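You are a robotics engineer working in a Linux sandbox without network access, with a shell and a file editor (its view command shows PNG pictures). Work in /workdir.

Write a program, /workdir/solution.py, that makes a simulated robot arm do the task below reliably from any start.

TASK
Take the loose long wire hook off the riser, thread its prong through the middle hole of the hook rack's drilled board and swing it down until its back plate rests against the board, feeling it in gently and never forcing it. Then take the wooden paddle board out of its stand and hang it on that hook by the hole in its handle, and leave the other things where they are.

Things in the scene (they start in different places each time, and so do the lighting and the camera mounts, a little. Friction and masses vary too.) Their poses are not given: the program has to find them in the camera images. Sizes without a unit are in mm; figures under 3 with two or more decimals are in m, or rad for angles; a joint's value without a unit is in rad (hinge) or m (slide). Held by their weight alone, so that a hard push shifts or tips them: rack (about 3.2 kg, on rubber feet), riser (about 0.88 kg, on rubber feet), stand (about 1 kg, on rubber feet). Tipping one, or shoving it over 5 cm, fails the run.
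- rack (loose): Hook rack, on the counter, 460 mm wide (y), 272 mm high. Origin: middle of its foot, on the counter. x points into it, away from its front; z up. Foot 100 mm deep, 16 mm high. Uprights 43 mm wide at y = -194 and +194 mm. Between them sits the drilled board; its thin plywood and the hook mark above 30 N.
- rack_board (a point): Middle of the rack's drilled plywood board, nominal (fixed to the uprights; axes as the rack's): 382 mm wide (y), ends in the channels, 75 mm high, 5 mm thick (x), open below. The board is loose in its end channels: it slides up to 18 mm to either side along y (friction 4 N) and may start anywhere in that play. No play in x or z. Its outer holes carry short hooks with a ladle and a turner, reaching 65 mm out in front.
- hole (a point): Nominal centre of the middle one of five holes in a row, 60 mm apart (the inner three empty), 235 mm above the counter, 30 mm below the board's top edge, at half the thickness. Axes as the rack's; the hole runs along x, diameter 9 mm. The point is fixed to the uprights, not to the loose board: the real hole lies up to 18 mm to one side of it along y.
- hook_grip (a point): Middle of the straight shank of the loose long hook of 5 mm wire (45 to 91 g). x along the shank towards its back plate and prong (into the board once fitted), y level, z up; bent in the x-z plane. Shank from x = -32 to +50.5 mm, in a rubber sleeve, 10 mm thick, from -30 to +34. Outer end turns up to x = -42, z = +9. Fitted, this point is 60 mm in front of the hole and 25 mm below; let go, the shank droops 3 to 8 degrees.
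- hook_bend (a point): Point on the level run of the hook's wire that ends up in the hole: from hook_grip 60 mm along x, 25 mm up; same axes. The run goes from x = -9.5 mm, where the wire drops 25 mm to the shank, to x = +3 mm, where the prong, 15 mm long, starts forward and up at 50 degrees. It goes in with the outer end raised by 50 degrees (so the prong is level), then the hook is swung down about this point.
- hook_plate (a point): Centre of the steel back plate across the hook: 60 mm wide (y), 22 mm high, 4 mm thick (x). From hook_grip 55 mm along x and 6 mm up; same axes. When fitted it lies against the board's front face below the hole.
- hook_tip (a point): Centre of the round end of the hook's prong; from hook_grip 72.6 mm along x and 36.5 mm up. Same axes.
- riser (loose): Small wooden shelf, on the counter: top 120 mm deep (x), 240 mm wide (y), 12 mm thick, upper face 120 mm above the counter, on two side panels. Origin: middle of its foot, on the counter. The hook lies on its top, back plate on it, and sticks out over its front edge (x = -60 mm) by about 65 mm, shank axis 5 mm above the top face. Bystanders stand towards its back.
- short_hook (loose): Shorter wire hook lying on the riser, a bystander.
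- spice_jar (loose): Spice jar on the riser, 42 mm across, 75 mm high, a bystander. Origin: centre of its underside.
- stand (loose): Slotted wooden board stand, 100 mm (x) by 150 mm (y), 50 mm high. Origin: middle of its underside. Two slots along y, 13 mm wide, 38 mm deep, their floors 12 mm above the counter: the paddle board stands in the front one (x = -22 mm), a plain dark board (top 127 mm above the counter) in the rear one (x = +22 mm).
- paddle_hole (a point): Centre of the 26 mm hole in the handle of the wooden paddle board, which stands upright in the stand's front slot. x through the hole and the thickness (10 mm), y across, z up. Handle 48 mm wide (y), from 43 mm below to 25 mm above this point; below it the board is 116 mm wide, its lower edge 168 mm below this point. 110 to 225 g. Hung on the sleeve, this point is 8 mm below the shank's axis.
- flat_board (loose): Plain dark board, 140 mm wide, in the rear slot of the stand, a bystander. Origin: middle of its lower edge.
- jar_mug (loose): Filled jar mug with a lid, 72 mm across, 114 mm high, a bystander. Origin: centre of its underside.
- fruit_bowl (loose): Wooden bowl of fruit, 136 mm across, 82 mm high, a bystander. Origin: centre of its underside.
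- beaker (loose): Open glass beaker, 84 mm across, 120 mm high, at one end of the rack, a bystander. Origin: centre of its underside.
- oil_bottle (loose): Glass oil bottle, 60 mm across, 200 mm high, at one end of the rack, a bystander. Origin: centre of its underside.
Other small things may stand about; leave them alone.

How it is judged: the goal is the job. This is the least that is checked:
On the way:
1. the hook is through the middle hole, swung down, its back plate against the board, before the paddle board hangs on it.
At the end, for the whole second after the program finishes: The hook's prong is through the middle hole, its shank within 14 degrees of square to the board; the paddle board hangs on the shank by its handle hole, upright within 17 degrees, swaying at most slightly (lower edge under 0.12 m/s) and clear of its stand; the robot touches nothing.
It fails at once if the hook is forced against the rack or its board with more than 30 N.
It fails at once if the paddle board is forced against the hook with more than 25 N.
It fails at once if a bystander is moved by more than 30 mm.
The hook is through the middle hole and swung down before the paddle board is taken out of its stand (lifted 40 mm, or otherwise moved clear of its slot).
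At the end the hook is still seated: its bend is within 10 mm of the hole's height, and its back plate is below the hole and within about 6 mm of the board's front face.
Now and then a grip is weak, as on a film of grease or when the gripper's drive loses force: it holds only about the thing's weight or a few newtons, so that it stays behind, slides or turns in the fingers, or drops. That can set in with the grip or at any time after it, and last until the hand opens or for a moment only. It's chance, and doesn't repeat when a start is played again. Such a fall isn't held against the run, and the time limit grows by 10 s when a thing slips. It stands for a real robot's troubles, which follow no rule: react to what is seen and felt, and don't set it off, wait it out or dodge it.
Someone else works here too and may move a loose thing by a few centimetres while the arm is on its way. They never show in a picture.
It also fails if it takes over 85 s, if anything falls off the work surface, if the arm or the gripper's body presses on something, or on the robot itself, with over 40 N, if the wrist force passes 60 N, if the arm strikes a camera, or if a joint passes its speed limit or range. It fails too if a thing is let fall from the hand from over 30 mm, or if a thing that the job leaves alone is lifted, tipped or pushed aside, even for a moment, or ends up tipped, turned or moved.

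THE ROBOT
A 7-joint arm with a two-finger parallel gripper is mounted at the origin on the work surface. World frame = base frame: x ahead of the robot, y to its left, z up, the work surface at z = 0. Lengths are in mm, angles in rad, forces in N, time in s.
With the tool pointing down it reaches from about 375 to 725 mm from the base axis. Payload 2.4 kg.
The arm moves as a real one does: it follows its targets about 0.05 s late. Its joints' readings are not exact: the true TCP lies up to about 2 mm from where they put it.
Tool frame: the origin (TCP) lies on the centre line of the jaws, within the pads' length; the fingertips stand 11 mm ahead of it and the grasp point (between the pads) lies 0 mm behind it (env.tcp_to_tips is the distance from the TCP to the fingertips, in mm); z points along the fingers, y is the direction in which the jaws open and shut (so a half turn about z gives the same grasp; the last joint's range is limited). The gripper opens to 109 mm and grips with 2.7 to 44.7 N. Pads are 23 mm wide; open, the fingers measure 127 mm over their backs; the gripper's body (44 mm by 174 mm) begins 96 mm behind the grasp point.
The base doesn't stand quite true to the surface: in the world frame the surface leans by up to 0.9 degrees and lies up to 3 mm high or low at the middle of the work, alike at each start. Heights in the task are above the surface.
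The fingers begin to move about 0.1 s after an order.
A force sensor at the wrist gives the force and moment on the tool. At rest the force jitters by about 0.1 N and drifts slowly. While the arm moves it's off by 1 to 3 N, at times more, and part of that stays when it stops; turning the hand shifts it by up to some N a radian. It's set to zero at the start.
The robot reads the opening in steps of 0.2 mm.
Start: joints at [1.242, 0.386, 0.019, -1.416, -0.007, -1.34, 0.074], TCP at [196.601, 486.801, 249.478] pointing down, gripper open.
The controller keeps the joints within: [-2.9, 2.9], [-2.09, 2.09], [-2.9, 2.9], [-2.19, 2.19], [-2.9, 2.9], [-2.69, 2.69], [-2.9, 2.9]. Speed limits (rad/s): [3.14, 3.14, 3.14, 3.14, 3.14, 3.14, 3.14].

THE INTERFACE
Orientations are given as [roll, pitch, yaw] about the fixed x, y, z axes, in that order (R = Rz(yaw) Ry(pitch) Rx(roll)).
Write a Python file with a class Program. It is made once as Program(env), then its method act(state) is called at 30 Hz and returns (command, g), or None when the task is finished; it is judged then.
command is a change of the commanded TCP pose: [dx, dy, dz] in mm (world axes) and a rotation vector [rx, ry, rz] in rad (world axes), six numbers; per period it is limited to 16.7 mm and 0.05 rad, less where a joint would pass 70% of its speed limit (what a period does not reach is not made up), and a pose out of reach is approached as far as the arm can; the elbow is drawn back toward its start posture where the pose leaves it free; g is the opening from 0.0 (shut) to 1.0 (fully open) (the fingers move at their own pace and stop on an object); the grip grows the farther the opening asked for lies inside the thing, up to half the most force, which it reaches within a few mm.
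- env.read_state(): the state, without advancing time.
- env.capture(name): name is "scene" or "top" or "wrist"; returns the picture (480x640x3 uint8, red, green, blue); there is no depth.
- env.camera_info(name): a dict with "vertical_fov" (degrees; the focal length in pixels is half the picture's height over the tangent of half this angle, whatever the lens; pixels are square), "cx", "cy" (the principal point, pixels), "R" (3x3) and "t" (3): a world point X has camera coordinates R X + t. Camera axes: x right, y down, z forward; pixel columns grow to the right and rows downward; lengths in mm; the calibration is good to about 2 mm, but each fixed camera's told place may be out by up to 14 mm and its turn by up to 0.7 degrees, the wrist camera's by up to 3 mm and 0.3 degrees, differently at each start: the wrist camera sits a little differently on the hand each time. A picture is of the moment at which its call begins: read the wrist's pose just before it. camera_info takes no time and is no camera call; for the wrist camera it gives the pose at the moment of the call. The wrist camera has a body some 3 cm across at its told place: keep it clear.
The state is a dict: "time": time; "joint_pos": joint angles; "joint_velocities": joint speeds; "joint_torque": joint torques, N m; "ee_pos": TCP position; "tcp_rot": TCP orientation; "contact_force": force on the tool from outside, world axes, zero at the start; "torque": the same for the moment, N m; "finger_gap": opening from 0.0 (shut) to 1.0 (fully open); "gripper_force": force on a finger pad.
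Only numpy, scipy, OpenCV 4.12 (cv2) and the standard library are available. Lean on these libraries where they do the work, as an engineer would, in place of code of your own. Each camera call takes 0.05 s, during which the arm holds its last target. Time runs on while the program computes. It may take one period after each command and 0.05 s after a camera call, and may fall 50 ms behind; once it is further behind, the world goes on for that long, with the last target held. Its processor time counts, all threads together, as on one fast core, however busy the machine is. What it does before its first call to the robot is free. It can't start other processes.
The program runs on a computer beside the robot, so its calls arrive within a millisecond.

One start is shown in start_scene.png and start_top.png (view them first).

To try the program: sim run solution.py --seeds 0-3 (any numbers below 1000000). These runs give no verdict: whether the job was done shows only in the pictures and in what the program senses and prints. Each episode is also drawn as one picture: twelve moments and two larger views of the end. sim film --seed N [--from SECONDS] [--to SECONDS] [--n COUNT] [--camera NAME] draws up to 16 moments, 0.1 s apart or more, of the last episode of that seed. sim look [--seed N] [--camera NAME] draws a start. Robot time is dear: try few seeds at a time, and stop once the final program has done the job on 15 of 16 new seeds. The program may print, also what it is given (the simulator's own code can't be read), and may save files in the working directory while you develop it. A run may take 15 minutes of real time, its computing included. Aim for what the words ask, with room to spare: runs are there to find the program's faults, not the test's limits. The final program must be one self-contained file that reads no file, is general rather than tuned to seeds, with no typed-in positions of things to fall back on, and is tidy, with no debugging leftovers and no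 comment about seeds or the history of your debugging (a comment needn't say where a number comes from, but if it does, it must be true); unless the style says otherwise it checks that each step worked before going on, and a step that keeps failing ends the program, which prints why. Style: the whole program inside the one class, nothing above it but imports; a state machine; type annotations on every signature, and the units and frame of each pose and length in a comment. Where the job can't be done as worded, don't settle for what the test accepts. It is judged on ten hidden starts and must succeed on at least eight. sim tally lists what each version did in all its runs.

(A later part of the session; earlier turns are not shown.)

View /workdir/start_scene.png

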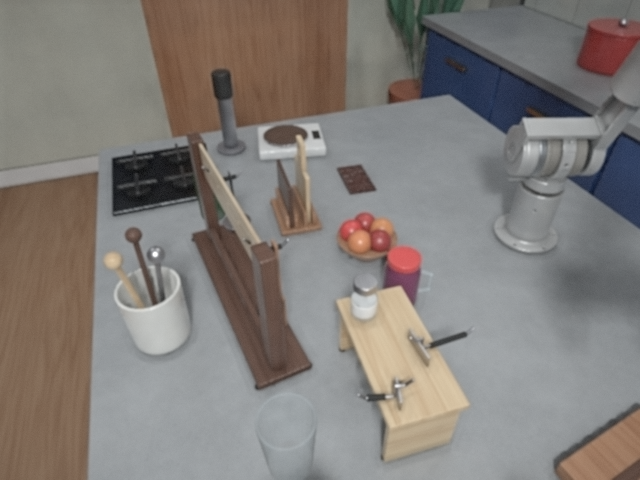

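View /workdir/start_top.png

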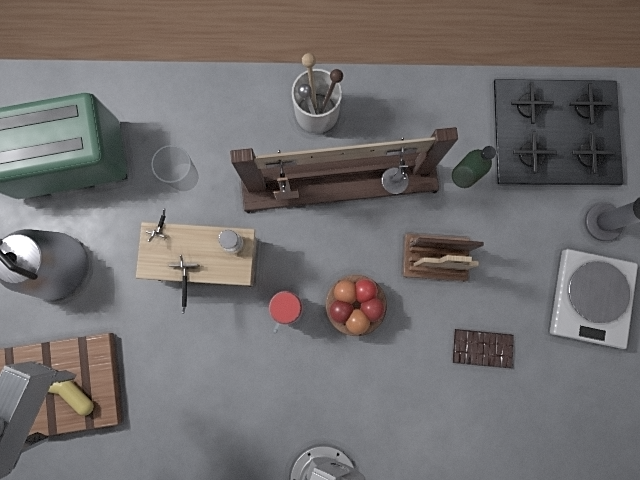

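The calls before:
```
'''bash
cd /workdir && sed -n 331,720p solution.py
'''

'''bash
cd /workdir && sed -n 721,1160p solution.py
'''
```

```text
    # ------------------------------------------------------------------ states: the paddle board

    def view_paddle(self) -> Step:
        """Look at the paddle board from above and a little before it."""
        self.opening = 1.0
        yield from self.travel(self.hand_at(self.paddle, (-35, 0, 75), self.GRIP_TILT))
        yield from self.settle(1.5)
        paddle = self.locate(self.paddle_model, self.look(), self.paddle, 0.25, 0.03, 0.72)
        if paddle is None:
            return self.failed("paddle board not found standing", self.survey)
        self.paddle = paddle
        return self.pick_paddle

    def pick_paddle(self) -> Step:
        """Grip the handle by its edges, which leaves the hole free."""
        paddle = yield from self.descend(self.paddle_model, self.paddle, self.PADDLE_GRIP,
                                         self.GRIP_TILT, self.OPENING, 0.03)
        if paddle is None:
            return self.failed("paddle board is not where it was", self.view_paddle)
        self.paddle = paddle
        if abs(self.twist(self.slot, paddle)[1]) < 100:
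            self.slot = self.level(paddle)
        if not (yield from self.grip(paddle, 48)):
            yield from self.let_go(self.OPENING, 60)
            return self.failed("missed the handle", self.view_paddle)
        return self.carry_paddle

    def carry_paddle(self) -> Step:
        """Lift the paddle board just clear of its stand and bring it before the hook.

        If the way is free it is carried low, so that it lands on the counter still between the
        fingers should it slide.
        """
        here, end = self.level(self.goal @ self.held), self.before_hook(45)
        at_stand = abs(self.twist(self.slot, here)[1]) < 150
        here[2, 3] = max(here[2, 3], self.slot[2, 3] + 46 if at_stand else end[2, 3])
        lifted = yield from self.move(here @ np.linalg.inv(self.held), speed=120, limit=10, watch=True)
        yield from self.pause(0.1)
        if self.slipped(self.paddle_model) or not lifted:
            return self.failed("paddle board slipped on lifting", self.regrip_paddle)
        start = here
        if at_stand:
            start = self.slot @ self.pose((20, np.sign(self.twist(self.slot, end)[1]) * 155, 46))
            top = self.look("top")
            self.low_ways = [standoff for standoff in (45, 25)
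                             if self.way_is_free(top, start, self.before_hook(standoff))]
        if self.low_ways:
            stops = [start, self.before_hook(self.low_ways[0])]
        else:
            stops = [self.pose((0, 0, self.slot[2, 3] + 125 - stop[2, 3])) @ stop for stop in (here, end)]
        to_tool = np.linalg.inv(self.held)
        arrived = yield from self.move(*[stop @ to_tool for stop in stops], speed=280, limit=8, watch=True)
        yield from self.settle(1.5 if arrived else 5)
        if not self.paddle_is_usable():
            return self.failed("paddle board is slipping", self.regrip_paddle)
        return self.aim_paddle if arrived else self.carry_paddle

    def aim_paddle(self) -> Step:
        """Find the hook again, as the rack may have been moved, and line the hole up with it."""
        for standoff, reach in ((14, 54), (9, 15)):
            hook, support = self.find(self.fitted_hook_model, self.look(), self.hook,
                                      (reach, reach, 0, 0, 0, 0.08), (3, 3, 1, 1, 1, 0.04),
                                      (10, 10, 0.3, 0.01, 0.003, 0.05), self.level(self.hook))
            if support < 0.45:
                back = self.pose((0, 0, 70)) @ self.before_hook(45)
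                yield from self.move(back @ np.linalg.inv(self.held), limit=6)
                yield from self.settle(1.5)
                return self.failed("fitted hook not seen", self.aim_paddle)
            self.hook = hook
            target = self.before_hook(standoff) @ np.linalg.inv(self.held)
            over = self.pose((0, 0, max(self.goal[2, 3] - target[2, 3], 0))) @ target
            stops = [over, target] if self.distance(over, target) > 20 else [target]
            arrived = yield from self.move(*stops, speed=150, limit=6, watch=True)
            yield from self.settle(0.8)
            if not self.paddle_is_usable():
                return self.failed("paddle board is slipping", self.regrip_paddle)
            if not arrived:
                return self.aim_paddle
        return self.thread_paddle

    def thread_paddle(self) -> Step:
        """Feel the hole over the hook's raised end, along the sleeve and down onto it."""
        def along(x: float) -> np.ndarray:
            """The upright paddle board at x on the shank (mm), in the levelled hook's frame."""
            return self.pose(self.place(droop, (x, 0, np.interp(x, (-47, -36, -25), (8, 2.5, 1)))))

        frame, dz = self.level(self.hook), 0
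        droop = np.linalg.inv(frame) @ self.hook
        for _ in range(3):
            start, slips = frame @ self.pose((0, 0, dz)) @ along(-57), self.slips
            yield from self.move(start @ np.linalg.inv(self.held), speed=150, limit=6)
            self.tare()
            done = yield from self.feel(frame, lambda u: along(59 * u - 57), 2.8, (0, 1, 1), 5, watch=0.2)
            x = 59 * done - 57
            self.slipped(self.paddle_model)
            # A paddle board that has slid down may have passed under the hook.
            threaded = self.twist(self.hook, self.goal @ self.held)[2] > -18
            if threaded and x > (-22 if self.holding() else -40):
                yield from self.feel(frame, lambda u: self.pose((0, 0, -20 * u)), 1.7, (0, 1, 0), 2.5,
                                     patience=3)
                return self.release_paddle
            yield from self.feel(frame, lambda u: along(x - (x + 60) * u), 0.6 + 2 * done, (0, 1, 1), 8)
            if not self.paddle_is_usable():
                return self.failed("paddle board slipped at the hook", self.regrip_paddle)
            # Too low, it meets the wire's end; too high, it gets as far as the sleeve's end.
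            dz = 0 if self.slips > slips else dz + (5 if x < -42 else -4)
        yield from self.move(self.before_hook(25) @ np.linalg.inv(self.held), limit=6)
        yield from self.settle(1.5)
        return self.failed("hole did not go over the hook", self.aim_paddle)

    def release_paddle(self) -> Step:
        """Let go, stand back and see that the paddle board hangs on the shank."""
        paddle = self.goal @ self.held
        yield from self.let_go(85, 30)
        self.opening = 1.0
        yield from self.move(self.hand_at(self.hook, (-45, 0, 55), self.GRIP_TILT), speed=200)
        for _ in range(3):
            yield from self.pause(0.5)
            seen = self.locate(self.paddle_model, self.look(), paddle, 0.25, 0.05)
            if seen is not None:
                x, y, z = self.twist(self.hook, seen)[:3]
                if -38 < x < 50 and abs(y) < 10 and abs(z + 8) < 10:
                    self.report("done: the paddle board hangs on the hook")
                    return None
        return self.failed("paddle board is not on the hook", None)

    def regrip_paddle(self) -> Step:
        """Set the paddle board down for a fresh grip; outside its slot, grip before it can tip."""
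        here = self.level(self.goal @ self.held)
        x, y, height = self.twist(self.slot, here)[:3]
        in_slot = abs(x) < 8 and abs(y) < 10
        height += 12 if abs(y) > 130 else 0  # the slot's floor is 12 mm above the counter
        if self.holding():
            if in_slot or abs(y) > 130:
                upright = self.pose((0, 0, height)) @ self.slot if in_slot else here
                yield from self.move(upright @ np.linalg.inv(self.held))
            yield from self.pause(0.2)
            self.tare()
            yield from self.feel(np.eye(4), lambda u: self.pose((0, 0, -(height + 2) * u)),
                                 0.3 + max(height, 0) / 35, (0, 0, 0), 3, patience=3)
        if self.holding() and not in_slot:
            self.slipped(self.paddle_model)
            self.opening = 58 / self.OPENING
            for _ in range(30):
                yield from self.pause(self.PERIOD)
                if self.gap() > 49:
                    break
            if (yield from self.grip(self.goal @ self.held, 48)):
                self.slipped(self.paddle_model)
                self.slips = 0
                return self.carry_paddle
        yield from self.let_go(self.OPENING, 60)
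        self.paddle = self.pose((0, 0, -height)) @ here
        return self.view_paddle

    # ------------------------------------------------------------------ gripping

    def descend(self, model: Model, thing: np.ndarray, grip: Sequence[float], tilt: float,
                gap: float, lean: float) -> Step:
        """Lower the fingers, gap mm apart, to a grip point (mm, the thing's frame), measuring on
        the way. Returns the thing's pose, or None, with the hand above it, if it has been moved.
        """
        for height in (50, 0):
            target = self.hand_at(thing, np.add(grip, (0, 0, height)), tilt)
            self.opening = 1.0 if height else gap / self.OPENING
            arrived = yield from self.move(target, speed=200 if height else 100, limit=7)
            yield from self.settle(1.5 if height else 0.6)
            seen = self.locate(model, self.look(), thing, 0.25, lean)
            if not arrived or seen is None or self.distance(seen, thing) > 8:
                yield from self.move(self.pose((0, 0, 55 - height)) @ self.goal, speed=150)
                return None
            thing = seen
        yield from self.move(self.hand_at(thing, grip, tilt), limit=7)
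        return thing

    def grip(self, thing: np.ndarray, width: float) -> Step:
        """Close the fingers on a thing at a pose, centring it. True if it is as wide as it should be."""
        yield from self.set_gap(0)
        self.held = np.linalg.inv(self.tool_pose(self.state)) @ thing
        self.held[1, 3] = 0
        self.width, self.faltered, self.slips = width, False, 0
        return abs(self.gap() - width) < 3

    def let_go(self, gap: float, rise: float) -> Step:
        """Open to a gap and lift the hand straight up (both mm)."""
        yield from self.set_gap(gap)
        yield from self.move(self.pose((0, 0, rise)) @ self.goal, speed=200)

    def holding(self) -> bool:
        return self.gap() > self.width - 7

    def grip_is_weak(self) -> bool:
        return self.state["gripper_force"] < self.FIRM

    def slipped(self, model: Model) -> bool:
        """Measure the held thing again. True if it has slid or turned, or the grip is weak."""
        view = self.from_hand(self.look())
        faltered, self.faltered = self.faltered, False
        firm = self.fit(model, [view], self.held, (0.5, 1, 0.2, 0.03, 0.004, 0.02))
        firm_support = self.support(model, view, firm)
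        loose, support = firm, 0.0
        for turn in (0, 0.5) if model == self.hook_model else (0,):
            if support < 0.8:
                reach = (14, 0, 12, 0, 0.25, 0) if model == self.hook_model else (10, 0, 42, 0, 0.2, 0)
                found = self.find(model, view, self.held @ self.pose(pitch=turn), reach,
                                  (2, 1, 3, 1, 0.05, 1), (4, 1, 3, 0.03, 0.08, 0.02))
                loose, support = max((loose, support), found, key=lambda f: f[1])
        self.in_sight = self.holding() and max(support, firm_support) > 0.5
        if not self.in_sight:
            return True
        moved = np.linalg.norm(self.twist(self.held, loose) * (1, 0, 1, 0, 60, 0)) > 3
        moved = bool(moved and support > firm_support + (0 if faltered else 0.15))
        self.held = loose if moved else firm
        self.slips += moved
        return moved or self.grip_is_weak()

    def hook_is_usable(self) -> bool:
        """Whether the hook, measured anew, is held firmly and in a way that lets it be fitted."""
        self.slipped(self.hook_model)
        origin, shank = self.held[:3, 3], self.held[:3, 0]
        along = -origin[0] / max(shank[0], 0.1)  # where the shank crosses the pads' middle, mm
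        deep = -26 < along < 20 and origin[2] + along * shank[2] < 2
        seat = self.level(self.board) @ self.hook_in_hole(0) @ np.linalg.inv(self.held)
        return bool(self.grip_is_sound() and deep and self.span(seat) > self.SPAN[0])

    def paddle_is_usable(self) -> bool:
        """Whether the paddle board, measured anew, is held firmly and about upright."""
        self.slipped(self.paddle_model)
        upright = (self.goal @ self.held)[2, 2] > np.cos(15 * self.DEG)
        return bool(self.grip_is_sound() and upright)

    def grip_is_sound(self) -> bool:
        """One slip is put up with, provided the grip is firm again."""
        return self.in_sight and self.slips < 2 and not self.grip_is_weak()

    # ------------------------------------------------------------------ poses of the task

    def hook_in_hole(self, raised: float, back: float = 0) -> np.ndarray:
        """The hook's pose in the board's frame, with its outer end raised by an angle.

        The corner moves in as the hook comes down, which leaves the wire the most room in the
        hole; back (mm) draws the hook out along its prong.
        """
        corner = self.pose((3 - 8 * raised, 0, -0.7), pitch=raised)
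        prong = self.unit(np.subtract(self.TIP, self.CORNER))
        return corner @ self.pose(-back * prong - self.CORNER)

    def hook_on_board(self) -> np.ndarray:
        """Twist from the board's frame to the held hook's corner."""
        return self.twist(self.board, self.goal @ self.held @ self.pose(self.CORNER))

    def corner_is_in_hole(self) -> bool:
        x, y, z = self.hook_on_board()[:3]
        return bool(abs(x) < 11 and np.hypot(y, z) < 9)

    def before_hook(self, standoff: float) -> np.ndarray:
        """The upright paddle board's pose with its hole standoff mm before the hook's end."""
        end = self.pose(self.place(self.hook, (-47, 0, 8)), self.yaw_of(self.hook))
        return end @ self.pose((-standoff, 0, 0))

    def hand_at(self, thing: np.ndarray, at: Sequence[float], tilt: float) -> np.ndarray:
        """The TCP pose at a point (mm, a thing's levelled frame), pointing down with a tilt
        towards the thing's x, or with less tilt if that would fold the arm too far.
        """
        while True:
            tool = self.level(thing) @ self.pose(at, pitch=-tilt, roll=np.pi)
            if tilt <= 0 or self.span(tool) > self.SPAN[0]:
                return tool
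            tilt -= self.DEG

    def span(self, tool: np.ndarray) -> float:
        """Distance from shoulder to wrist centre (mm) with the TCP at a pose."""
        return float(np.linalg.norm(self.place(tool, self.WRIST) - self.SHOULDER))

    # ------------------------------------------------------------------ motion and touch

    def send(self, goal: np.ndarray) -> np.ndarray:
        """The command that leads to a new goal and works off part of the tracking error."""
        def change(a: np.ndarray, b: np.ndarray) -> np.ndarray:
            return np.r_[b[:3, 3] - a[:3, 3], Rotation.from_matrix(b[:3, :3] @ a[:3, :3].T).as_rotvec()]

        actual = self.tool_pose(self.state)
        error = np.mean([change(actual, past) for past in self.recent_goals], axis=0)
        command = change(self.goal, goal) + 0.1 * error
        self.recent_goals.append(self.goal)
        self.goal = goal
        return command

    def pause(self, seconds: float) -> Step:
        for _ in range(round(seconds / self.PERIOD)):
            yield self.send(self.goal)

    def settle(self, tolerance: float) -> Step:
        """Wait, for a second at most, until the TCP rests within a tolerance (mm) of the goal."""
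        calm = 0
        for _ in range(30):
            yield self.send(self.goal)
            near = np.linalg.norm(self.state["ee_pos"] - self.goal[:3, 3]) < tolerance
            calm = calm + 1 if near else 0
            if calm >= 3:
                break

    def move(self, *stops: np.ndarray, speed: float = 350, limit: float = 15,
             watch: bool = False) -> Step:
        """Move through TCP poses, rounding the corners, at a peak speed in mm/s.

        Returns False if it ends early: it backs off when the force changes by more than the
        limit, and with watch it brakes when the grip falters.
        """
        legs, start, begin = [], self.goal, 0.0
        for a, b in zip((start,) + stops, stops):
            offset = b[:3, 3] - a[:3, 3]
            turn = Rotation.from_matrix(b[:3, :3] @ a[:3, :3].T).as_rotvec()
            distance, angle = np.linalg.norm(offset), np.linalg.norm(turn)
            duration = max(1.875 * distance / speed, 0.09 * np.sqrt(distance), 1.9 * angle,
                           1.4 * np.sqrt(angle), 0.2)
            if legs:
                begin -= 0.4 * min(duration, legs[-1][1])
            legs.append((begin, duration, offset, turn))
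            begin += duration
        before, trail = np.mean(self.forces, axis=0), [start]
        now, pace = 0.0, 1.0
        while now < begin:
            if watch and self.faltered:
                pace -= 0.12
                if pace <= 0:
                    return False
            now += pace * self.PERIOD
            goal = start.copy()
            for t0, duration, offset, turn in legs:
                u = np.clip((now - t0) / duration, 0, 1)
                u = u ** 3 * (10 - 15 * u + 6 * u * u)
                goal[:3, 3] += u * offset
                goal[:3, :3] = Rotation.from_rotvec(u * turn).as_matrix() @ goal[:3, :3]
            trail.append(goal)
            yield self.send(goal)
            if np.linalg.norm(self.forces[-1] - before) > limit:
                self.report("met something on the way")
                for goal in trail[:-12:-1]:
                    yield self.send(goal)
                return False
        return True

    def travel(self, target: np.ndarray) -> Step:
        """Take the empty hand to a pose; if far, over everything and in an arc round the base."""
        stops = []
        if self.distance(self.goal, target) > 120:
            stops = [self.goal.copy(), target.copy()]
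            for stop in stops:
                stop[2, 3] = max(stop[2, 3], self.TRAVEL_HEIGHT)
        if self.distance(self.goal, target) > 450:
            middle = stops[0] @ self.shift(self.twist(*stops) / 2)
            middle[:2, 3] *= max(1, 470 / np.linalg.norm(middle[:2, 3]))
            stops.insert(1, middle)
        return (yield from self.move(*stops, target))

    def set_gap(self, gap: float) -> Step:
        """Order a finger gap (mm) and wait until the fingers stand still."""
        self.opening = gap / self.OPENING
        yield from self.pause(0.2)
        for _ in range(40):
            before = self.gap()
            yield from self.pause(0.067)
            if abs(self.gap() - before) < 0.3:
                break

    def gap(self) -> float:
        return self.state["finger_gap"] * self.OPENING

    def tare(self, other: Optional[tuple] = None) -> tuple[np.ndarray, np.ndarray]:
        """Take the present force as zero. Returns it with the tool's rotation.

        Given such a pair from another rotation, also learns how the zero shifts as the hand turns.
        """
        force, rot = np.mean(self.forces, axis=0), self.goal[:3, :3]
        if other is not None:
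            self.bias_turning = np.linalg.lstsq(rot - other[1], force - other[0], rcond=0.2)[0]
        self.bias_offset = force - rot @ self.bias_turning
        return force, rot

    def contact(self, frame: np.ndarray) -> np.ndarray:
        """The contact force on the tool in a frame's axes."""
        force = (self.forces[-1] + self.forces[-2]) / 2
        return frame[:3, :3].T @ (force - self.bias_offset - self.goal[:3, :3] @ self.bias_turning)

    def feel(self, frame: np.ndarray, path: Callable[[float], np.ndarray], seconds: float,
             soft: Sequence[int], limit: float, patience: int = 12, watch: float = 0) -> Step:
        """Lead the held thing from where it is along path(0..1), its poses in a frame.

        It gives way to contact along the frame's soft axes, slows as the force nears the limit
```

```text
        and stops after some periods there, or if the grip falters before path(watch).
        Returns how far along the path it got.
        """
        tool = np.linalg.inv(frame) @ self.goal
        offset = (tool @ self.held)[:3, 3] - path(0)[:3, 3]
        to_tool = np.linalg.inv(self.pose(offset) @ path(0)) @ tool
        done, stuck, give = 0.0, 0, np.zeros(3)
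        while done < 1 and stuck < patience and self.holding() and not (self.faltered and done < watch):
            force = self.contact(frame)
            size = np.linalg.norm(force)
            push = self.unit(force) * max(size - 1.2, 0)
            give = np.clip(give + soft * np.clip(0.05 * push, -0.3, 0.3), -8, 8)
            pace = np.clip(1.6 * (1 - size / limit), -1, 1)
            stuck = stuck + 1 if pace < 0.3 else max(stuck - 1, 0)
            done = np.clip(done + pace * self.PERIOD / seconds, 0, 1)
            yield self.send(frame @ self.pose(offset + give) @ path(done) @ to_tool)
        return done

    # ------------------------------------------------------------------ finding things

    def locate(self, model: Model, view: View, near: np.ndarray, turn: float,
               lean: float, least: float = 0.58) -> Optional[np.ndarray]:
        """Find a standing thing near a pose, within +-turn in yaw and about lean in pitch.

        None if less than the least share of its outline is seen.
        """
        found, support = self.find(model, view, self.level(near), (54, 54, 0, 0, 0, turn),
                                   (3, 3, 1, 1, 1, turn / 4), (20, 20, 3, 0.01, lean, 0.2))
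        return found if support > least else None

    def fitted_hook(self, views: Sequence[View]) -> Optional[np.ndarray]:
        """The pose of the hook if it hangs in the board's middle hole with its plate on the board."""
        board = self.locate(self.rack_model, views[0], self.board, 0.12, 0.01)
        self.board = self.level(self.board if board is None else board)
        hung = self.board @ self.pose((-2.5, 0, -32), pitch=-0.1) @ self.pose(np.negative(self.HEEL))
        hook = self.fit(self.fitted_hook_model, views, hung, (1, 2, 1, 0.04, 0.025, 0.03), self.HEEL)
        seen = np.mean([self.support(self.fitted_hook_model, view, hook) for view in views]) > 0.5
        return hook if seen and np.linalg.norm(self.twist(hung, hook)[3:]) < 0.17 else None

    def way_is_free(self, top: View, start: np.ndarray, end: np.ndarray) -> bool:
        """Whether the top camera shows bare counter where the paddle board passes between two poses."""
        error = np.median(self.spotted - [self.riser, self.board, self.slot], axis=0)[:2, 3]
        onward, swept = np.sign(end[1, 3] - start[1, 3]), []
        for (pose, y), x, z in product(((start, 0), (start, 66), (end, -40), (end, 66)), (-14, 14), (40, 85)):
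            swept.append([*self.place(pose, (x, y * onward, 0))[:2] + error, z])
        zone = np.zeros(top.hidden.shape, np.uint8)
        cv2.fillConvexPoly(zone, cv2.convexHull(np.int32(self.project(top.proj, np.array(swept)))), 1)
        return np.count_nonzero(np.hypot(*self.tint(top))[zone > 0] > 0.2) < 25

    @staticmethod
    def tint(view: View) -> np.ndarray:
        """Yellowness and redness per pixel, apart from brightness and the colour of the light."""
        tint = view.feat[..., 1:] / (view.feat[..., :1] + 0.15)
        return np.moveaxis(tint - np.median(tint[::8, ::8], axis=(0, 1)), -1, 0)

    def wood_maps(self, view: View) -> tuple[np.ndarray, np.ndarray]:
        """How much each pixel looks like wood (fruit counts against), and like light wood."""
        yellow, red = self.tint(view)
        wood = np.clip((yellow - 0.08) / 0.12, 0, 1) * np.clip(red / 0.03, 0, 1)
        pale = wood * np.clip((yellow - 2 * red - 0.02) / 0.06, 0, 1)
        return wood - 2 * np.clip((red - 0.7 * yellow - 0.03) / 0.05, 0, 1), pale

    @staticmethod
    def frame(half_x: float, half_y: float, weight: float) -> list[tuple[float, ...]]:
        """Template patches for a 20 mm band round a rectangle, sharing a weight."""
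        return [(s * half_x - 10, s * half_x + 10, -half_y, half_y, weight / 4) for s in (-1, 1)] + [
            (-half_x, half_x, s * half_y - 10, s * half_y + 10, weight / 4) for s in (-1, 1)]

    def spot_riser(self, top: View) -> Optional[np.ndarray]:
        """Rough pose of the middle of the riser's top."""
        patches = [(-60, 60, -120, 120, 1)] + self.frame(72, 132, -0.7)
        pose, score = self.top_search(top, self.wood_maps(top)[1], 120, patches, self.YAWS[::2])
        return pose if score > 0.35 else None

    def spot_hook(self, top: View, riser: np.ndarray) -> Optional[np.ndarray]:
        """Rough pose of the hook on the riser, from its black sleeve."""
        light = np.log(top.feat[..., 0] + 0.05)
        ridge = cv2.morphologyEx(light, cv2.MORPH_BLACKHAT, np.ones((11, 11), np.uint8))
        near = np.zeros(ridge.shape, np.uint8)
        zone = self.place(riser, [(-140, -130, 0), (-140, 130, 0), (20, 130, 0), (20, -130, 0)])
        cv2.fillConvexPoly(near, np.int32(self.project(top.proj, zone)), 1)
        patches = [(-30, 34, -4, 4, 1), (-30, 34, 8, 16, -0.5), (-30, 34, -16, -8, -0.5)]
        pose, score = self.top_search(top, np.minimum(ridge, 0.7) * near, 125, patches, self.YAWS)
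        return pose if score > 0.15 else None

    def spot_board(self, top: View) -> Optional[np.ndarray]:
        """Rough pose of the board, from the light strip between the uprights."""
        patches = [(-12, 4, -170, 170, 1), (8, 24, -170, 170, -0.5), (-50, -30, -170, 170, -0.5),
                   (-12, 4, 176, 200, -0.15), (-12, 4, -200, -176, -0.15)]
        pose, score = self.top_search(top, self.wood_maps(top)[1], 265, patches, self.YAWS)
        return pose @ self.pose((0, 0, -30)) if score > 0.3 else None

    def spot_paddle(self, top: View) -> Optional[np.ndarray]:
        """Rough pose of the paddle board, from the outline of its stand."""
        patches = [(-50, 50, -78, 78, 1)] + self.frame(66, 98, -1.2)
        pose, score = self.top_search(top, self.wood_maps(top)[0], 50, patches, self.YAWS[::2])
        return pose @ self.pose((-22, 0, 130)) if score > 0.5 else None

    # ------------------------------------------------------------------ geometry

    @staticmethod
    def pose(at: Sequence[float] = (0, 0, 0), yaw: float = 0, pitch: float = 0,
             roll: float = 0) -> np.ndarray:
        out = np.eye(4)
        out[:3, :3] = Rotation.from_euler("xyz", [roll, pitch, yaw]).as_matrix()
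        out[:3, 3] = at
        return out

    @staticmethod
    def shift(twist: np.ndarray) -> np.ndarray:
        """The pose (or stack of poses) that a twist (or stack of twists) stands for."""
        twist = np.asarray(twist, float)
        out = np.zeros(twist.shape[:-1] + (4, 4))
        out[..., :3, :3] = Rotation.from_rotvec(twist[..., 3:]).as_matrix()
        out[..., :3, 3], out[..., 3, 3] = twist[..., :3], 1
        return out

    @staticmethod
    def twist(a: np.ndarray, b: np.ndarray) -> np.ndarray:
        """The twist, in frame a, that takes pose a to pose b."""
        rel = np.linalg.inv(a) @ b
        return np.r_[rel[:3, 3], Rotation.from_matrix(rel[:3, :3]).as_rotvec()]

    @staticmethod
    def place(pose: np.ndarray, points: Sequence) -> np.ndarray:
        return np.asarray(points, float) @ pose[:3, :3].T + pose[:3, 3]

    @staticmethod
    def yaw_of(pose: np.ndarray) -> float:
        """Heading of a frame, read from its y axis so that pitch does not matter."""
        return float(np.arctan2(-pose[0, 1], pose[1, 1]))

    def level(self, pose: np.ndarray) -> np.ndarray:
        return self.pose(pose[:3, 3], self.yaw_of(pose))

    @staticmethod
    def distance(a: np.ndarray, b: np.ndarray) -> float:
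        return float(np.linalg.norm(a[:3, 3] - b[:3, 3]))

    @staticmethod
    def unit(v: np.ndarray) -> np.ndarray:
        return v / (np.linalg.norm(v, axis=-1, keepdims=True) + 1e-9)

    @staticmethod
    def project(proj: np.ndarray, points: np.ndarray) -> np.ndarray:
        h = points @ np.swapaxes(proj[..., :3], -1, -2) + proj[..., None, :, 3]
        return h[..., :2] / np.maximum(h[..., 2:], 1)

    # ------------------------------------------------------------------ outline models

    @staticmethod
    def rows(points: np.ndarray, tangent: Sequence, outward: Sequence, kind: Sequence[float],
             weight: float = 1) -> np.ndarray:
        out = np.empty((len(points), 13))
        out[:, :3], out[:, 3:6], out[:, 6:9] = points, tangent, outward
        out[:, 9:12], out[:, 12] = kind, weight
        return out

    def line(self, a: Sequence[float], b: Sequence[float], outward: Sequence[float], count: int,
             kind: Sequence[float], weight: float = 1) -> np.ndarray:
        span = np.subtract(b, a, dtype=float)
        points = a + span * ((np.arange(count) + 0.5) / count)[:, None]
        return self.rows(points, self.unit(span), outward, kind, weight)

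    def wire(self, eye: np.ndarray, a: Sequence[float], b: Sequence[float], radius: float,
             count: int, kind: Sequence[float]) -> np.ndarray:
        """Both sides of a cylinder from a to b."""
        side = self.unit(np.cross(np.subtract(b, a), eye - a))
        return np.vstack([self.line(a + s * radius, b + s * radius, s, count, kind)
                          for s in (side, -side)])

    def arc(self, centre: Sequence[float], u: Sequence[float], v: Sequence[float], radius: float,
            degrees: Sequence[float], kind: Sequence[float], weight: float = 1,
            outward: Optional[Sequence[float]] = None) -> np.ndarray:
        """Part of a circle in the plane of the unit vectors u (0 degrees) and v."""
        angle = np.radians(degrees)[:, None]
        radial = np.cos(angle) * u + np.sin(angle) * v
        return self.rows(centre + radius * radial, np.cos(angle) * v - np.sin(angle) * u,
                         radial if outward is None else outward, kind, weight)

    def ball_end(self, eye: np.ndarray, stem: Sequence[float], end: Sequence[float]) -> np.ndarray:
        """The round end of the 5 mm wire that runs from stem to end."""
        side = self.unit(np.cross(np.subtract(end, stem), eye - end))
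        ahead = self.unit(np.cross(eye - end, side))
        return self.arc(end, ahead, side, 2.5, (-50, -25, 0, 25, 50), self.ANY, 1.5)

    def box(self, eye: np.ndarray, low: Sequence[float], high: Sequence[float], spacing: float,
            kind: Sequence[float]) -> np.ndarray:
        """The silhouette of a box between two corners."""
        bounds, axes, out = np.array([low, high], float), np.eye(3), []
        faces = np.array([eye < bounds[0], eye > bounds[1]])
        for k, s, t in product(range(3), range(2), range(2)):
            i, j = (k + 1) % 3, (k + 2) % 3
            if faces[s, i] != faces[t, j]:
                a, b = bounds.copy()
                a[i] = b[i] = bounds[s, i]
                a[j] = b[j] = bounds[t, j]
                outward = axes[i] * (2 * s - 1) if faces[t, j] else axes[j] * (2 * t - 1)
                out.append(self.line(a, b, outward, max(2, int((b[k] - a[k]) / spacing)), kind))
        return np.vstack(out)

    def hook_model(self, eye: np.ndarray) -> np.ndarray:
        facing = self.unit(eye * (0, 1, 1))
        side = np.cross((1, 0, 0), facing)
        parts = [self.wire(eye, (-29, 0, 0), (33, 0, 0), 5, 14, self.DARK),
                 self.wire(eye, (36, 0, 0), (46, 0, 0), 2.5, 2, self.ANY),
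                 self.wire(eye, (51, 0, 25), (63, 0, 25), 2.5, 3, self.ANY),
                 self.wire(eye, (63, 0, 25), self.TIP, 2.5, 5, self.ANY),
                 self.wire(eye, (-34, 0, 1.8), self.OUTER_END, 2.5, 3, self.ANY),
                 self.ball_end(eye, (63, 0, 25), self.TIP),
                 self.ball_end(eye, (-32, 0, 0), self.OUTER_END)]
        for x in (-30, 34):
            rim = -facing if (eye[0] - x) * x > 0 else facing
            parts.append(self.arc((x, 0, 0), rim, side, 5, (-48, -36, -24, 24, 36, 48), self.DARK,
                                  1.5, (np.sign(x), 0, 0)))
        plate = self.box(eye, (53, -30, -5), (57, 30, 17), 4, self.ANY)
        return np.vstack(parts + [plate[abs(plate[:, 1]) > 6]])

    def fitted_hook_model(self, eye: np.ndarray) -> np.ndarray:
        """The hook without what is in the board, or runs along the board's lower edge."""
        rows = self.hook_model(eye)
        return rows[(rows[:, 0] < 57.1) & ~((rows[:, 2] == -5) & (abs(rows[:, 4]) == 1))]

    def board_model(self, eye: np.ndarray) -> np.ndarray:
        """The board's long edges and inner holes; from behind, only the front edge of its top."""
        if eye[0] > 0:
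            return self.line((-2.5, -90, 30), (-2.5, 90, 30), (-1, 0, 0), 30, self.LIGHT_WOOD)
        parts = [self.line((2.5, -165, 30), (2.5, 165, 30), (0, 0, 1), 36, self.LIGHT_WOOD),
                 self.line((-2.5, -85, -45), (-2.5, 85, -45), (0, 0, -1), 18, self.LIGHT_WOOD)]
        # Only a hole's upper rim is sharp from above: the lower one joins its lit wall.
        parts += [self.arc((-2.5, y, 0), (0, 1, 0), (0, 0, 1), 4.5,
                           (-5, 10, 25, 50, 90, 130, 155, 170, 185), self.ANY, 1.5) for y in (-60, 0, 60)]
        return np.vstack(parts)

    def rack_model(self, eye: np.ndarray) -> np.ndarray:
        """The board with the short hooks' back plates, which tell the holes apart."""
        parts = [self.board_model(eye)]
        for y in (-120, 120):
            parts += [self.box(eye, (-8, y - 30, -32), (-3, y + 30, -10), 7, self.STEEL)]
        return np.vstack(parts)

    def riser_model(self, eye: np.ndarray) -> np.ndarray:
        """The rim of the riser's top, about the middle of that top."""
        return np.vstack([edge for s in (-1, 1) for edge in (
            self.line((60 * s, -118, 0), (60 * s, 118, 0), (s, 0, 0), 24, self.LIGHT_WOOD),
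            self.line((-58, 120 * s, 0), (58, 120 * s, 0), (0, s, 0), 16, self.LIGHT_WOOD))])

    def paddle_model(self, eye: np.ndarray) -> np.ndarray:
        """The top of the handle, the ends of the shoulders and, unless edge-on, the sides."""
        parts = []
        for s in (-1, 1):
            kind = self.ANY if s * eye[0] > 5 else self.LIGHT_WOOD
            parts += [self.line((5 * s, -23, 25), (5 * s, 23, 25), (s, 0, 0), 12, kind),
                      self.line((-4.5, 24 * s, 25), (4.5, 24 * s, 25), (0, s, 0), 8, self.LIGHT_WOOD, 1.5),
                      self.line((-4, 58 * s, -43), (4, 58 * s, -43), (0, s, 0), 4, self.LIGHT_WOOD),
                      self.line((5, 40 * s, -43), (5, 56 * s, -43), (1, 0, 0), 4, self.LIGHT_WOOD)]
            if eye[0] < -0.3 * eye[2]:
                for y, top, bottom in ((24, 22, -25), (58, -46, -110)):
                    x = 5 if s * eye[1] > y else -5
                    parts.append(self.line((x, y * s, top), (x, y * s, bottom), (0, s, 0), 6, self.LIGHT_WOOD))
        return np.vstack(parts)

    def finger_model(self, eye: np.ndarray) -> np.ndarray:
        """Edges of the open fingers that stand against the scene, in the tool frame."""
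        parts = []
        for s in (-1, 1):
            y = s * self.OPENING / 2
            parts += [self.line((-9, y, self.PAD_END), (8, y, self.PAD_END), (0, 0, 1), 10, self.DARK),
                      self.line((self.PAD_REAR, y, 6), (self.PAD_REAR, y, -45), (-1, 0, 0), 20, self.DARK),
                      self.line((self.FINGER_FRONT, y + 3 * s, 11), (self.FINGER_FRONT, y + 7 * s, 11), (1, 0, 0), 4, self.DARK)]
        return np.vstack(parts)

    # ------------------------------------------------------------------ vision

    def look(self, camera: str = "wrist") -> View:
        state, info = self.env.read_state(), self.env.camera_info(camera)
        return self.make_view(camera, self.env.capture(camera), info, state)

    def make_view(self, camera: str, picture: np.ndarray, info: dict, state: dict) -> View:
        rgb = cv2.GaussianBlur(picture.astype(np.float32), (0, 0), 0.7)
        feat = cv2.transform(rgb / rgb[::8, ::8].mean(),
                             np.float32([[1 / 3, 1 / 3, 1 / 3], [1, 1, -2], [1, -1, 0]]))
        tool, gap = self.tool_pose(state), state["finger_gap"] * self.OPENING
        rot = np.asarray(info["R"])
        eye = -rot.T @ info["t"] + (tool[:3, :3] @ self.eye_error if camera == "wrist" else 0)
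        focal = picture.shape[0] / 2 / np.tan(np.radians(info["vertical_fov"]) / 2)
        lens = np.array([[focal, 0, info["cx"]], [0, focal, info["cy"]], [0, 0, 1]])
        proj = lens @ np.c_[rot, -rot @ eye]
        hidden = np.zeros(picture.shape[:2], np.uint8)
        if camera == "wrist":
            for s in (-1, 1):
                finger = list(product((-14, 14), (s * (gap / 2 - 1), s * (gap / 2 + 11)), (-90, 12)))
                outline = np.int32(self.project(proj @ tool, np.array(finger)))
                cv2.fillConvexPoly(hidden, cv2.convexHull(outline), 1)
            hidden[-35:] = 2
        return self.View(feat, hidden, proj, eye, tool, gap)

    def tool_pose(self, state: dict) -> np.ndarray:
        return self.pose(state["ee_pos"], *state["tcp_rot"][::-1])

    def from_hand(self, view: View) -> View:
        """The same picture with the tool frame in place of the world frame."""
        return view._replace(proj=view.proj @ view.tool, tool=np.eye(4),
                             eye=self.place(np.linalg.inv(view.tool), view.eye))

    def outline(self, model: Model, view: View,
                pose: np.ndarray) -> tuple[np.ndarray, np.ndarray, np.ndarray]:
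        """A model's samples with their places and outward normals in the picture (pixels)."""
        rows, proj = model(self.place(np.linalg.inv(pose), view.eye)), view.proj @ pose
        at = self.project(proj, rows[:, :3])
        normal = self.unit(self.project(proj, rows[:, :3] + rows[:, 3:6]) - at)[:, ::-1] * (1, -1)
        outward = self.project(proj, rows[:, :3] + rows[:, 6:9]) - at
        return rows, at, normal * np.where((normal * outward).sum(1) < 0, -1, 1)[:, None]

    def covered(self, view: View, pose: np.ndarray, rows: np.ndarray, at: np.ndarray) -> np.ndarray:
        """Which of the pixels at[trial, sample] are off the picture or behind the gripper."""
        cover = cv2.remap(view.hidden, at.astype(np.float32), None, cv2.INTER_NEAREST, borderValue=2)
        x, y, _ = self.place(np.linalg.inv(view.tool) @ pose, rows[:, :3]).T
        clear_of_fingers = (x > 12) | ((abs(y) < view.gap / 2 + 2) & (view.gap > 30))
        return cover > clear_of_fingers

    @staticmethod
    def contrast(view: View, at: np.ndarray, across: np.ndarray, kind: np.ndarray) -> np.ndarray:
        """Edge strength at pixels at[trial, sample], taken over +-across[sample]."""
        at, across = at.astype(np.float32), across.astype(np.float32)
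        inside, outside = (cv2.remap(view.feat, at + s * across, None, cv2.INTER_LINEAR,
                                     borderMode=cv2.BORDER_REPLICATE) for s in (-1, 1))
        change = inside - outside
        out = np.einsum("tsc,sc->ts", change, kind.astype(np.float32))
        free = ~kind.any(1)
        out[:, free] = np.hypot(change[:, free, 0], 0.6 * change[:, free, 1])
        return out

    def search(self, model: Model, view: View, pose: np.ndarray, reach: Sequence[float],
               step: Sequence[float], frame: np.ndarray) -> list[np.ndarray]:
        """The best few distinct poses on a grid of twists (+-reach, by step) of a frame that
        carries the given pose along.
        """
        axes = [np.arange(-round(r / s), round(r / s) + 1) for r, s in zip(reach, step)]
        grid = np.stack(np.meshgrid(*axes), -1).reshape(-1, 6)
        poses = frame @ self.shift(grid * step) @ (np.linalg.inv(frame) @ pose)
        rows, _, normal = self.outline(model, view, pose)
        rows, normal, scores = rows[::2], normal[::2], []
        for chunk in np.array_split(poses, len(poses) // 2000 + 1):
            at = self.project(np.float32(view.proj @ chunk), np.float32(rows[:, :3]))
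            strength = np.clip(self.contrast(view, at, 3 * normal, rows[:, 9:12]), -0.1, 0.35)
            strength[self.covered(view, pose, rows, at)] = 0.08
            scores.append(strength @ rows[:, 12] / rows[:, 12].sum())
        scores, best = np.concatenate(scores), []
        for _ in range(4):
            k = scores.argmax()
            best.append(poses[k])
            scores[abs(grid - grid[k]).max(1) <= 1] = -1
        return best

    def match(self, model: Model, view: View, pose: np.ndarray,
              reach: float) -> tuple[np.ndarray, np.ndarray, np.ndarray, np.ndarray, np.ndarray]:
        """For each visible sample: row, normal, nearest edge (pixels), its offset, its strength."""
        rows, at, normal = self.outline(model, view, pose)
        seen = ~self.covered(view, pose, rows, at[None])[0]
        rows, at, normal = rows[seen], at[seen], normal[seen]
        if not seen.any():
            return rows, normal, at, np.zeros(0), np.zeros(0)
        offsets = np.arange(-reach - 0.25, reach + 0.3, 0.25)
        strength = self.contrast(view, at + offsets[:, None, None] * normal, normal, rows[:, 9:12])
        inner = strength[1:-1]
        peaks = np.where((inner >= strength[:-2]) & (inner >= strength[2:]), inner, 0)
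        best = (np.sqrt(np.maximum(peaks, 0)) * np.exp(-(offsets[1:-1, None] / reach) ** 2)).argmax(0)
        offset = offsets[1:-1][best]
        return rows, normal, at + offset[:, None] * normal, offset, peaks[best, np.arange(len(at))]

    def fit(self, model: Model, views: Sequence[View], pose: np.ndarray, spread: Sequence[float],
            pivot: Sequence[float] = (0, 0, 0)) -> np.ndarray:
        """Refine a pose on the edges in some pictures.

        spread is the standard deviation of the twist from the given pose, turning about a pivot
        (mm, the thing's frame).
        """
        centre, spread = self.pose(pivot), np.asarray(spread, float)
        prior, x = pose @ centre, np.zeros(6)
        for reach in (7, 4, 2.5):
            found = [(view.proj @ prior, self.match(model, view, pose, reach)) for view in views]

            def residuals(dx: np.ndarray) -> np.ndarray:
                moved, out = self.shift((x + dx) * spread), [x + dx]
                for proj, (rows, normal, edge, _, strength) in found:
                    miss = ((self.project(proj @ moved, rows[:, :3] - pivot) - edge) * normal).sum(1)
                    robust = np.sign(miss) * np.sqrt(np.log1p((3 * miss / reach) ** 2))
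                    out.append(robust * rows[:, 12] * np.clip(strength / 0.15, 0, 1))
                return np.concatenate(out)

            x = x + least_squares(residuals, np.zeros(6), method="lm", ftol=1e-3, x_scale=1.0).x
            pose = prior @ self.shift(x * spread) @ np.linalg.inv(centre)
        return pose

    def find(self, model: Model, view: View, pose: np.ndarray, reach: Sequence[float],
             step: Sequence[float], spread: Sequence[float],
             frame: Optional[np.ndarray] = None) -> tuple[np.ndarray, float]:
        """Search about a pose, refine the best few finds and return the best with its support."""
        starts = [pose] + self.search(model, view, pose, reach, step, pose if frame is None else frame)
        poses = [self.fit(model, [view], start, spread) for start in starts]
        return max(((found, self.support(model, view, found)) for found in poses), key=lambda f: f[1])

    def support(self, model: Model, view: View, pose: np.ndarray) -> float:
        """The share of the visible outline that lies on an edge in the picture."""
        rows, _, _, offset, strength = self.match(model, view, pose, 3)
        good = np.clip(2.25 - abs(offset), 0, 1) * np.clip((strength - 0.02) / 0.08, 0, 1)
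        whole = model(self.place(np.linalg.inv(pose), view.eye))[:, 12].sum()
        return float(good @ rows[:, 12] / max(rows[:, 12].sum(), 0.6 * whole))

    def top_search(self, view: View, feature: np.ndarray, height: float,
                   patches: Sequence[Sequence[float]], yaws: np.ndarray) -> tuple[np.ndarray, float]:
        """Best pose and score of a flat template at a height above the counter.

        A patch is (x0, x1, y0, y1, weight), mm in the thing's frame; it scores its weight times
        the feature's mean over it. The search covers the arm's reach, in cells of 2 mm.
        """
        cell, (x0, x1, y0, y1) = 2.0, self.WORK_AREA
        plane = np.array([[0, cell, x0], [cell, 0, y0], [0, 0, height], [0, 0, 1]])
        flat = cv2.warpPerspective(np.float32(feature), view.proj @ plane,
                                   (int((y1 - y0) / cell), int((x1 - x0) / cell)),
                                   flags=cv2.INTER_LINEAR | cv2.WARP_INVERSE_MAP)
        half = int(max(np.hypot(max(-p[0], p[1]), max(-p[2], p[3])) for p in patches) / cell)
        gx, gy = np.mgrid[-half:half + 1, -half:half + 1].astype(np.float32) * cell
        best = np.eye(4), -np.inf
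        for yaw in yaws:
            x, y = np.cos(yaw) * gx + np.sin(yaw) * gy, np.cos(yaw) * gy - np.sin(yaw) * gx
            masks = [(x >= p[0]) & (x <= p[1]) & (y >= p[2]) & (y <= p[3]) for p in patches]
            kernel = sum(mask * np.float32(p[4] / mask.sum()) for mask, p in zip(masks, patches))
            _, score, _, (col, row) = cv2.minMaxLoc(cv2.filter2D(flat, -1, kernel))
            if score > best[1]:
                best = self.pose((x0 + row * cell, y0 + col * cell, height), yaw), score
        return best
```

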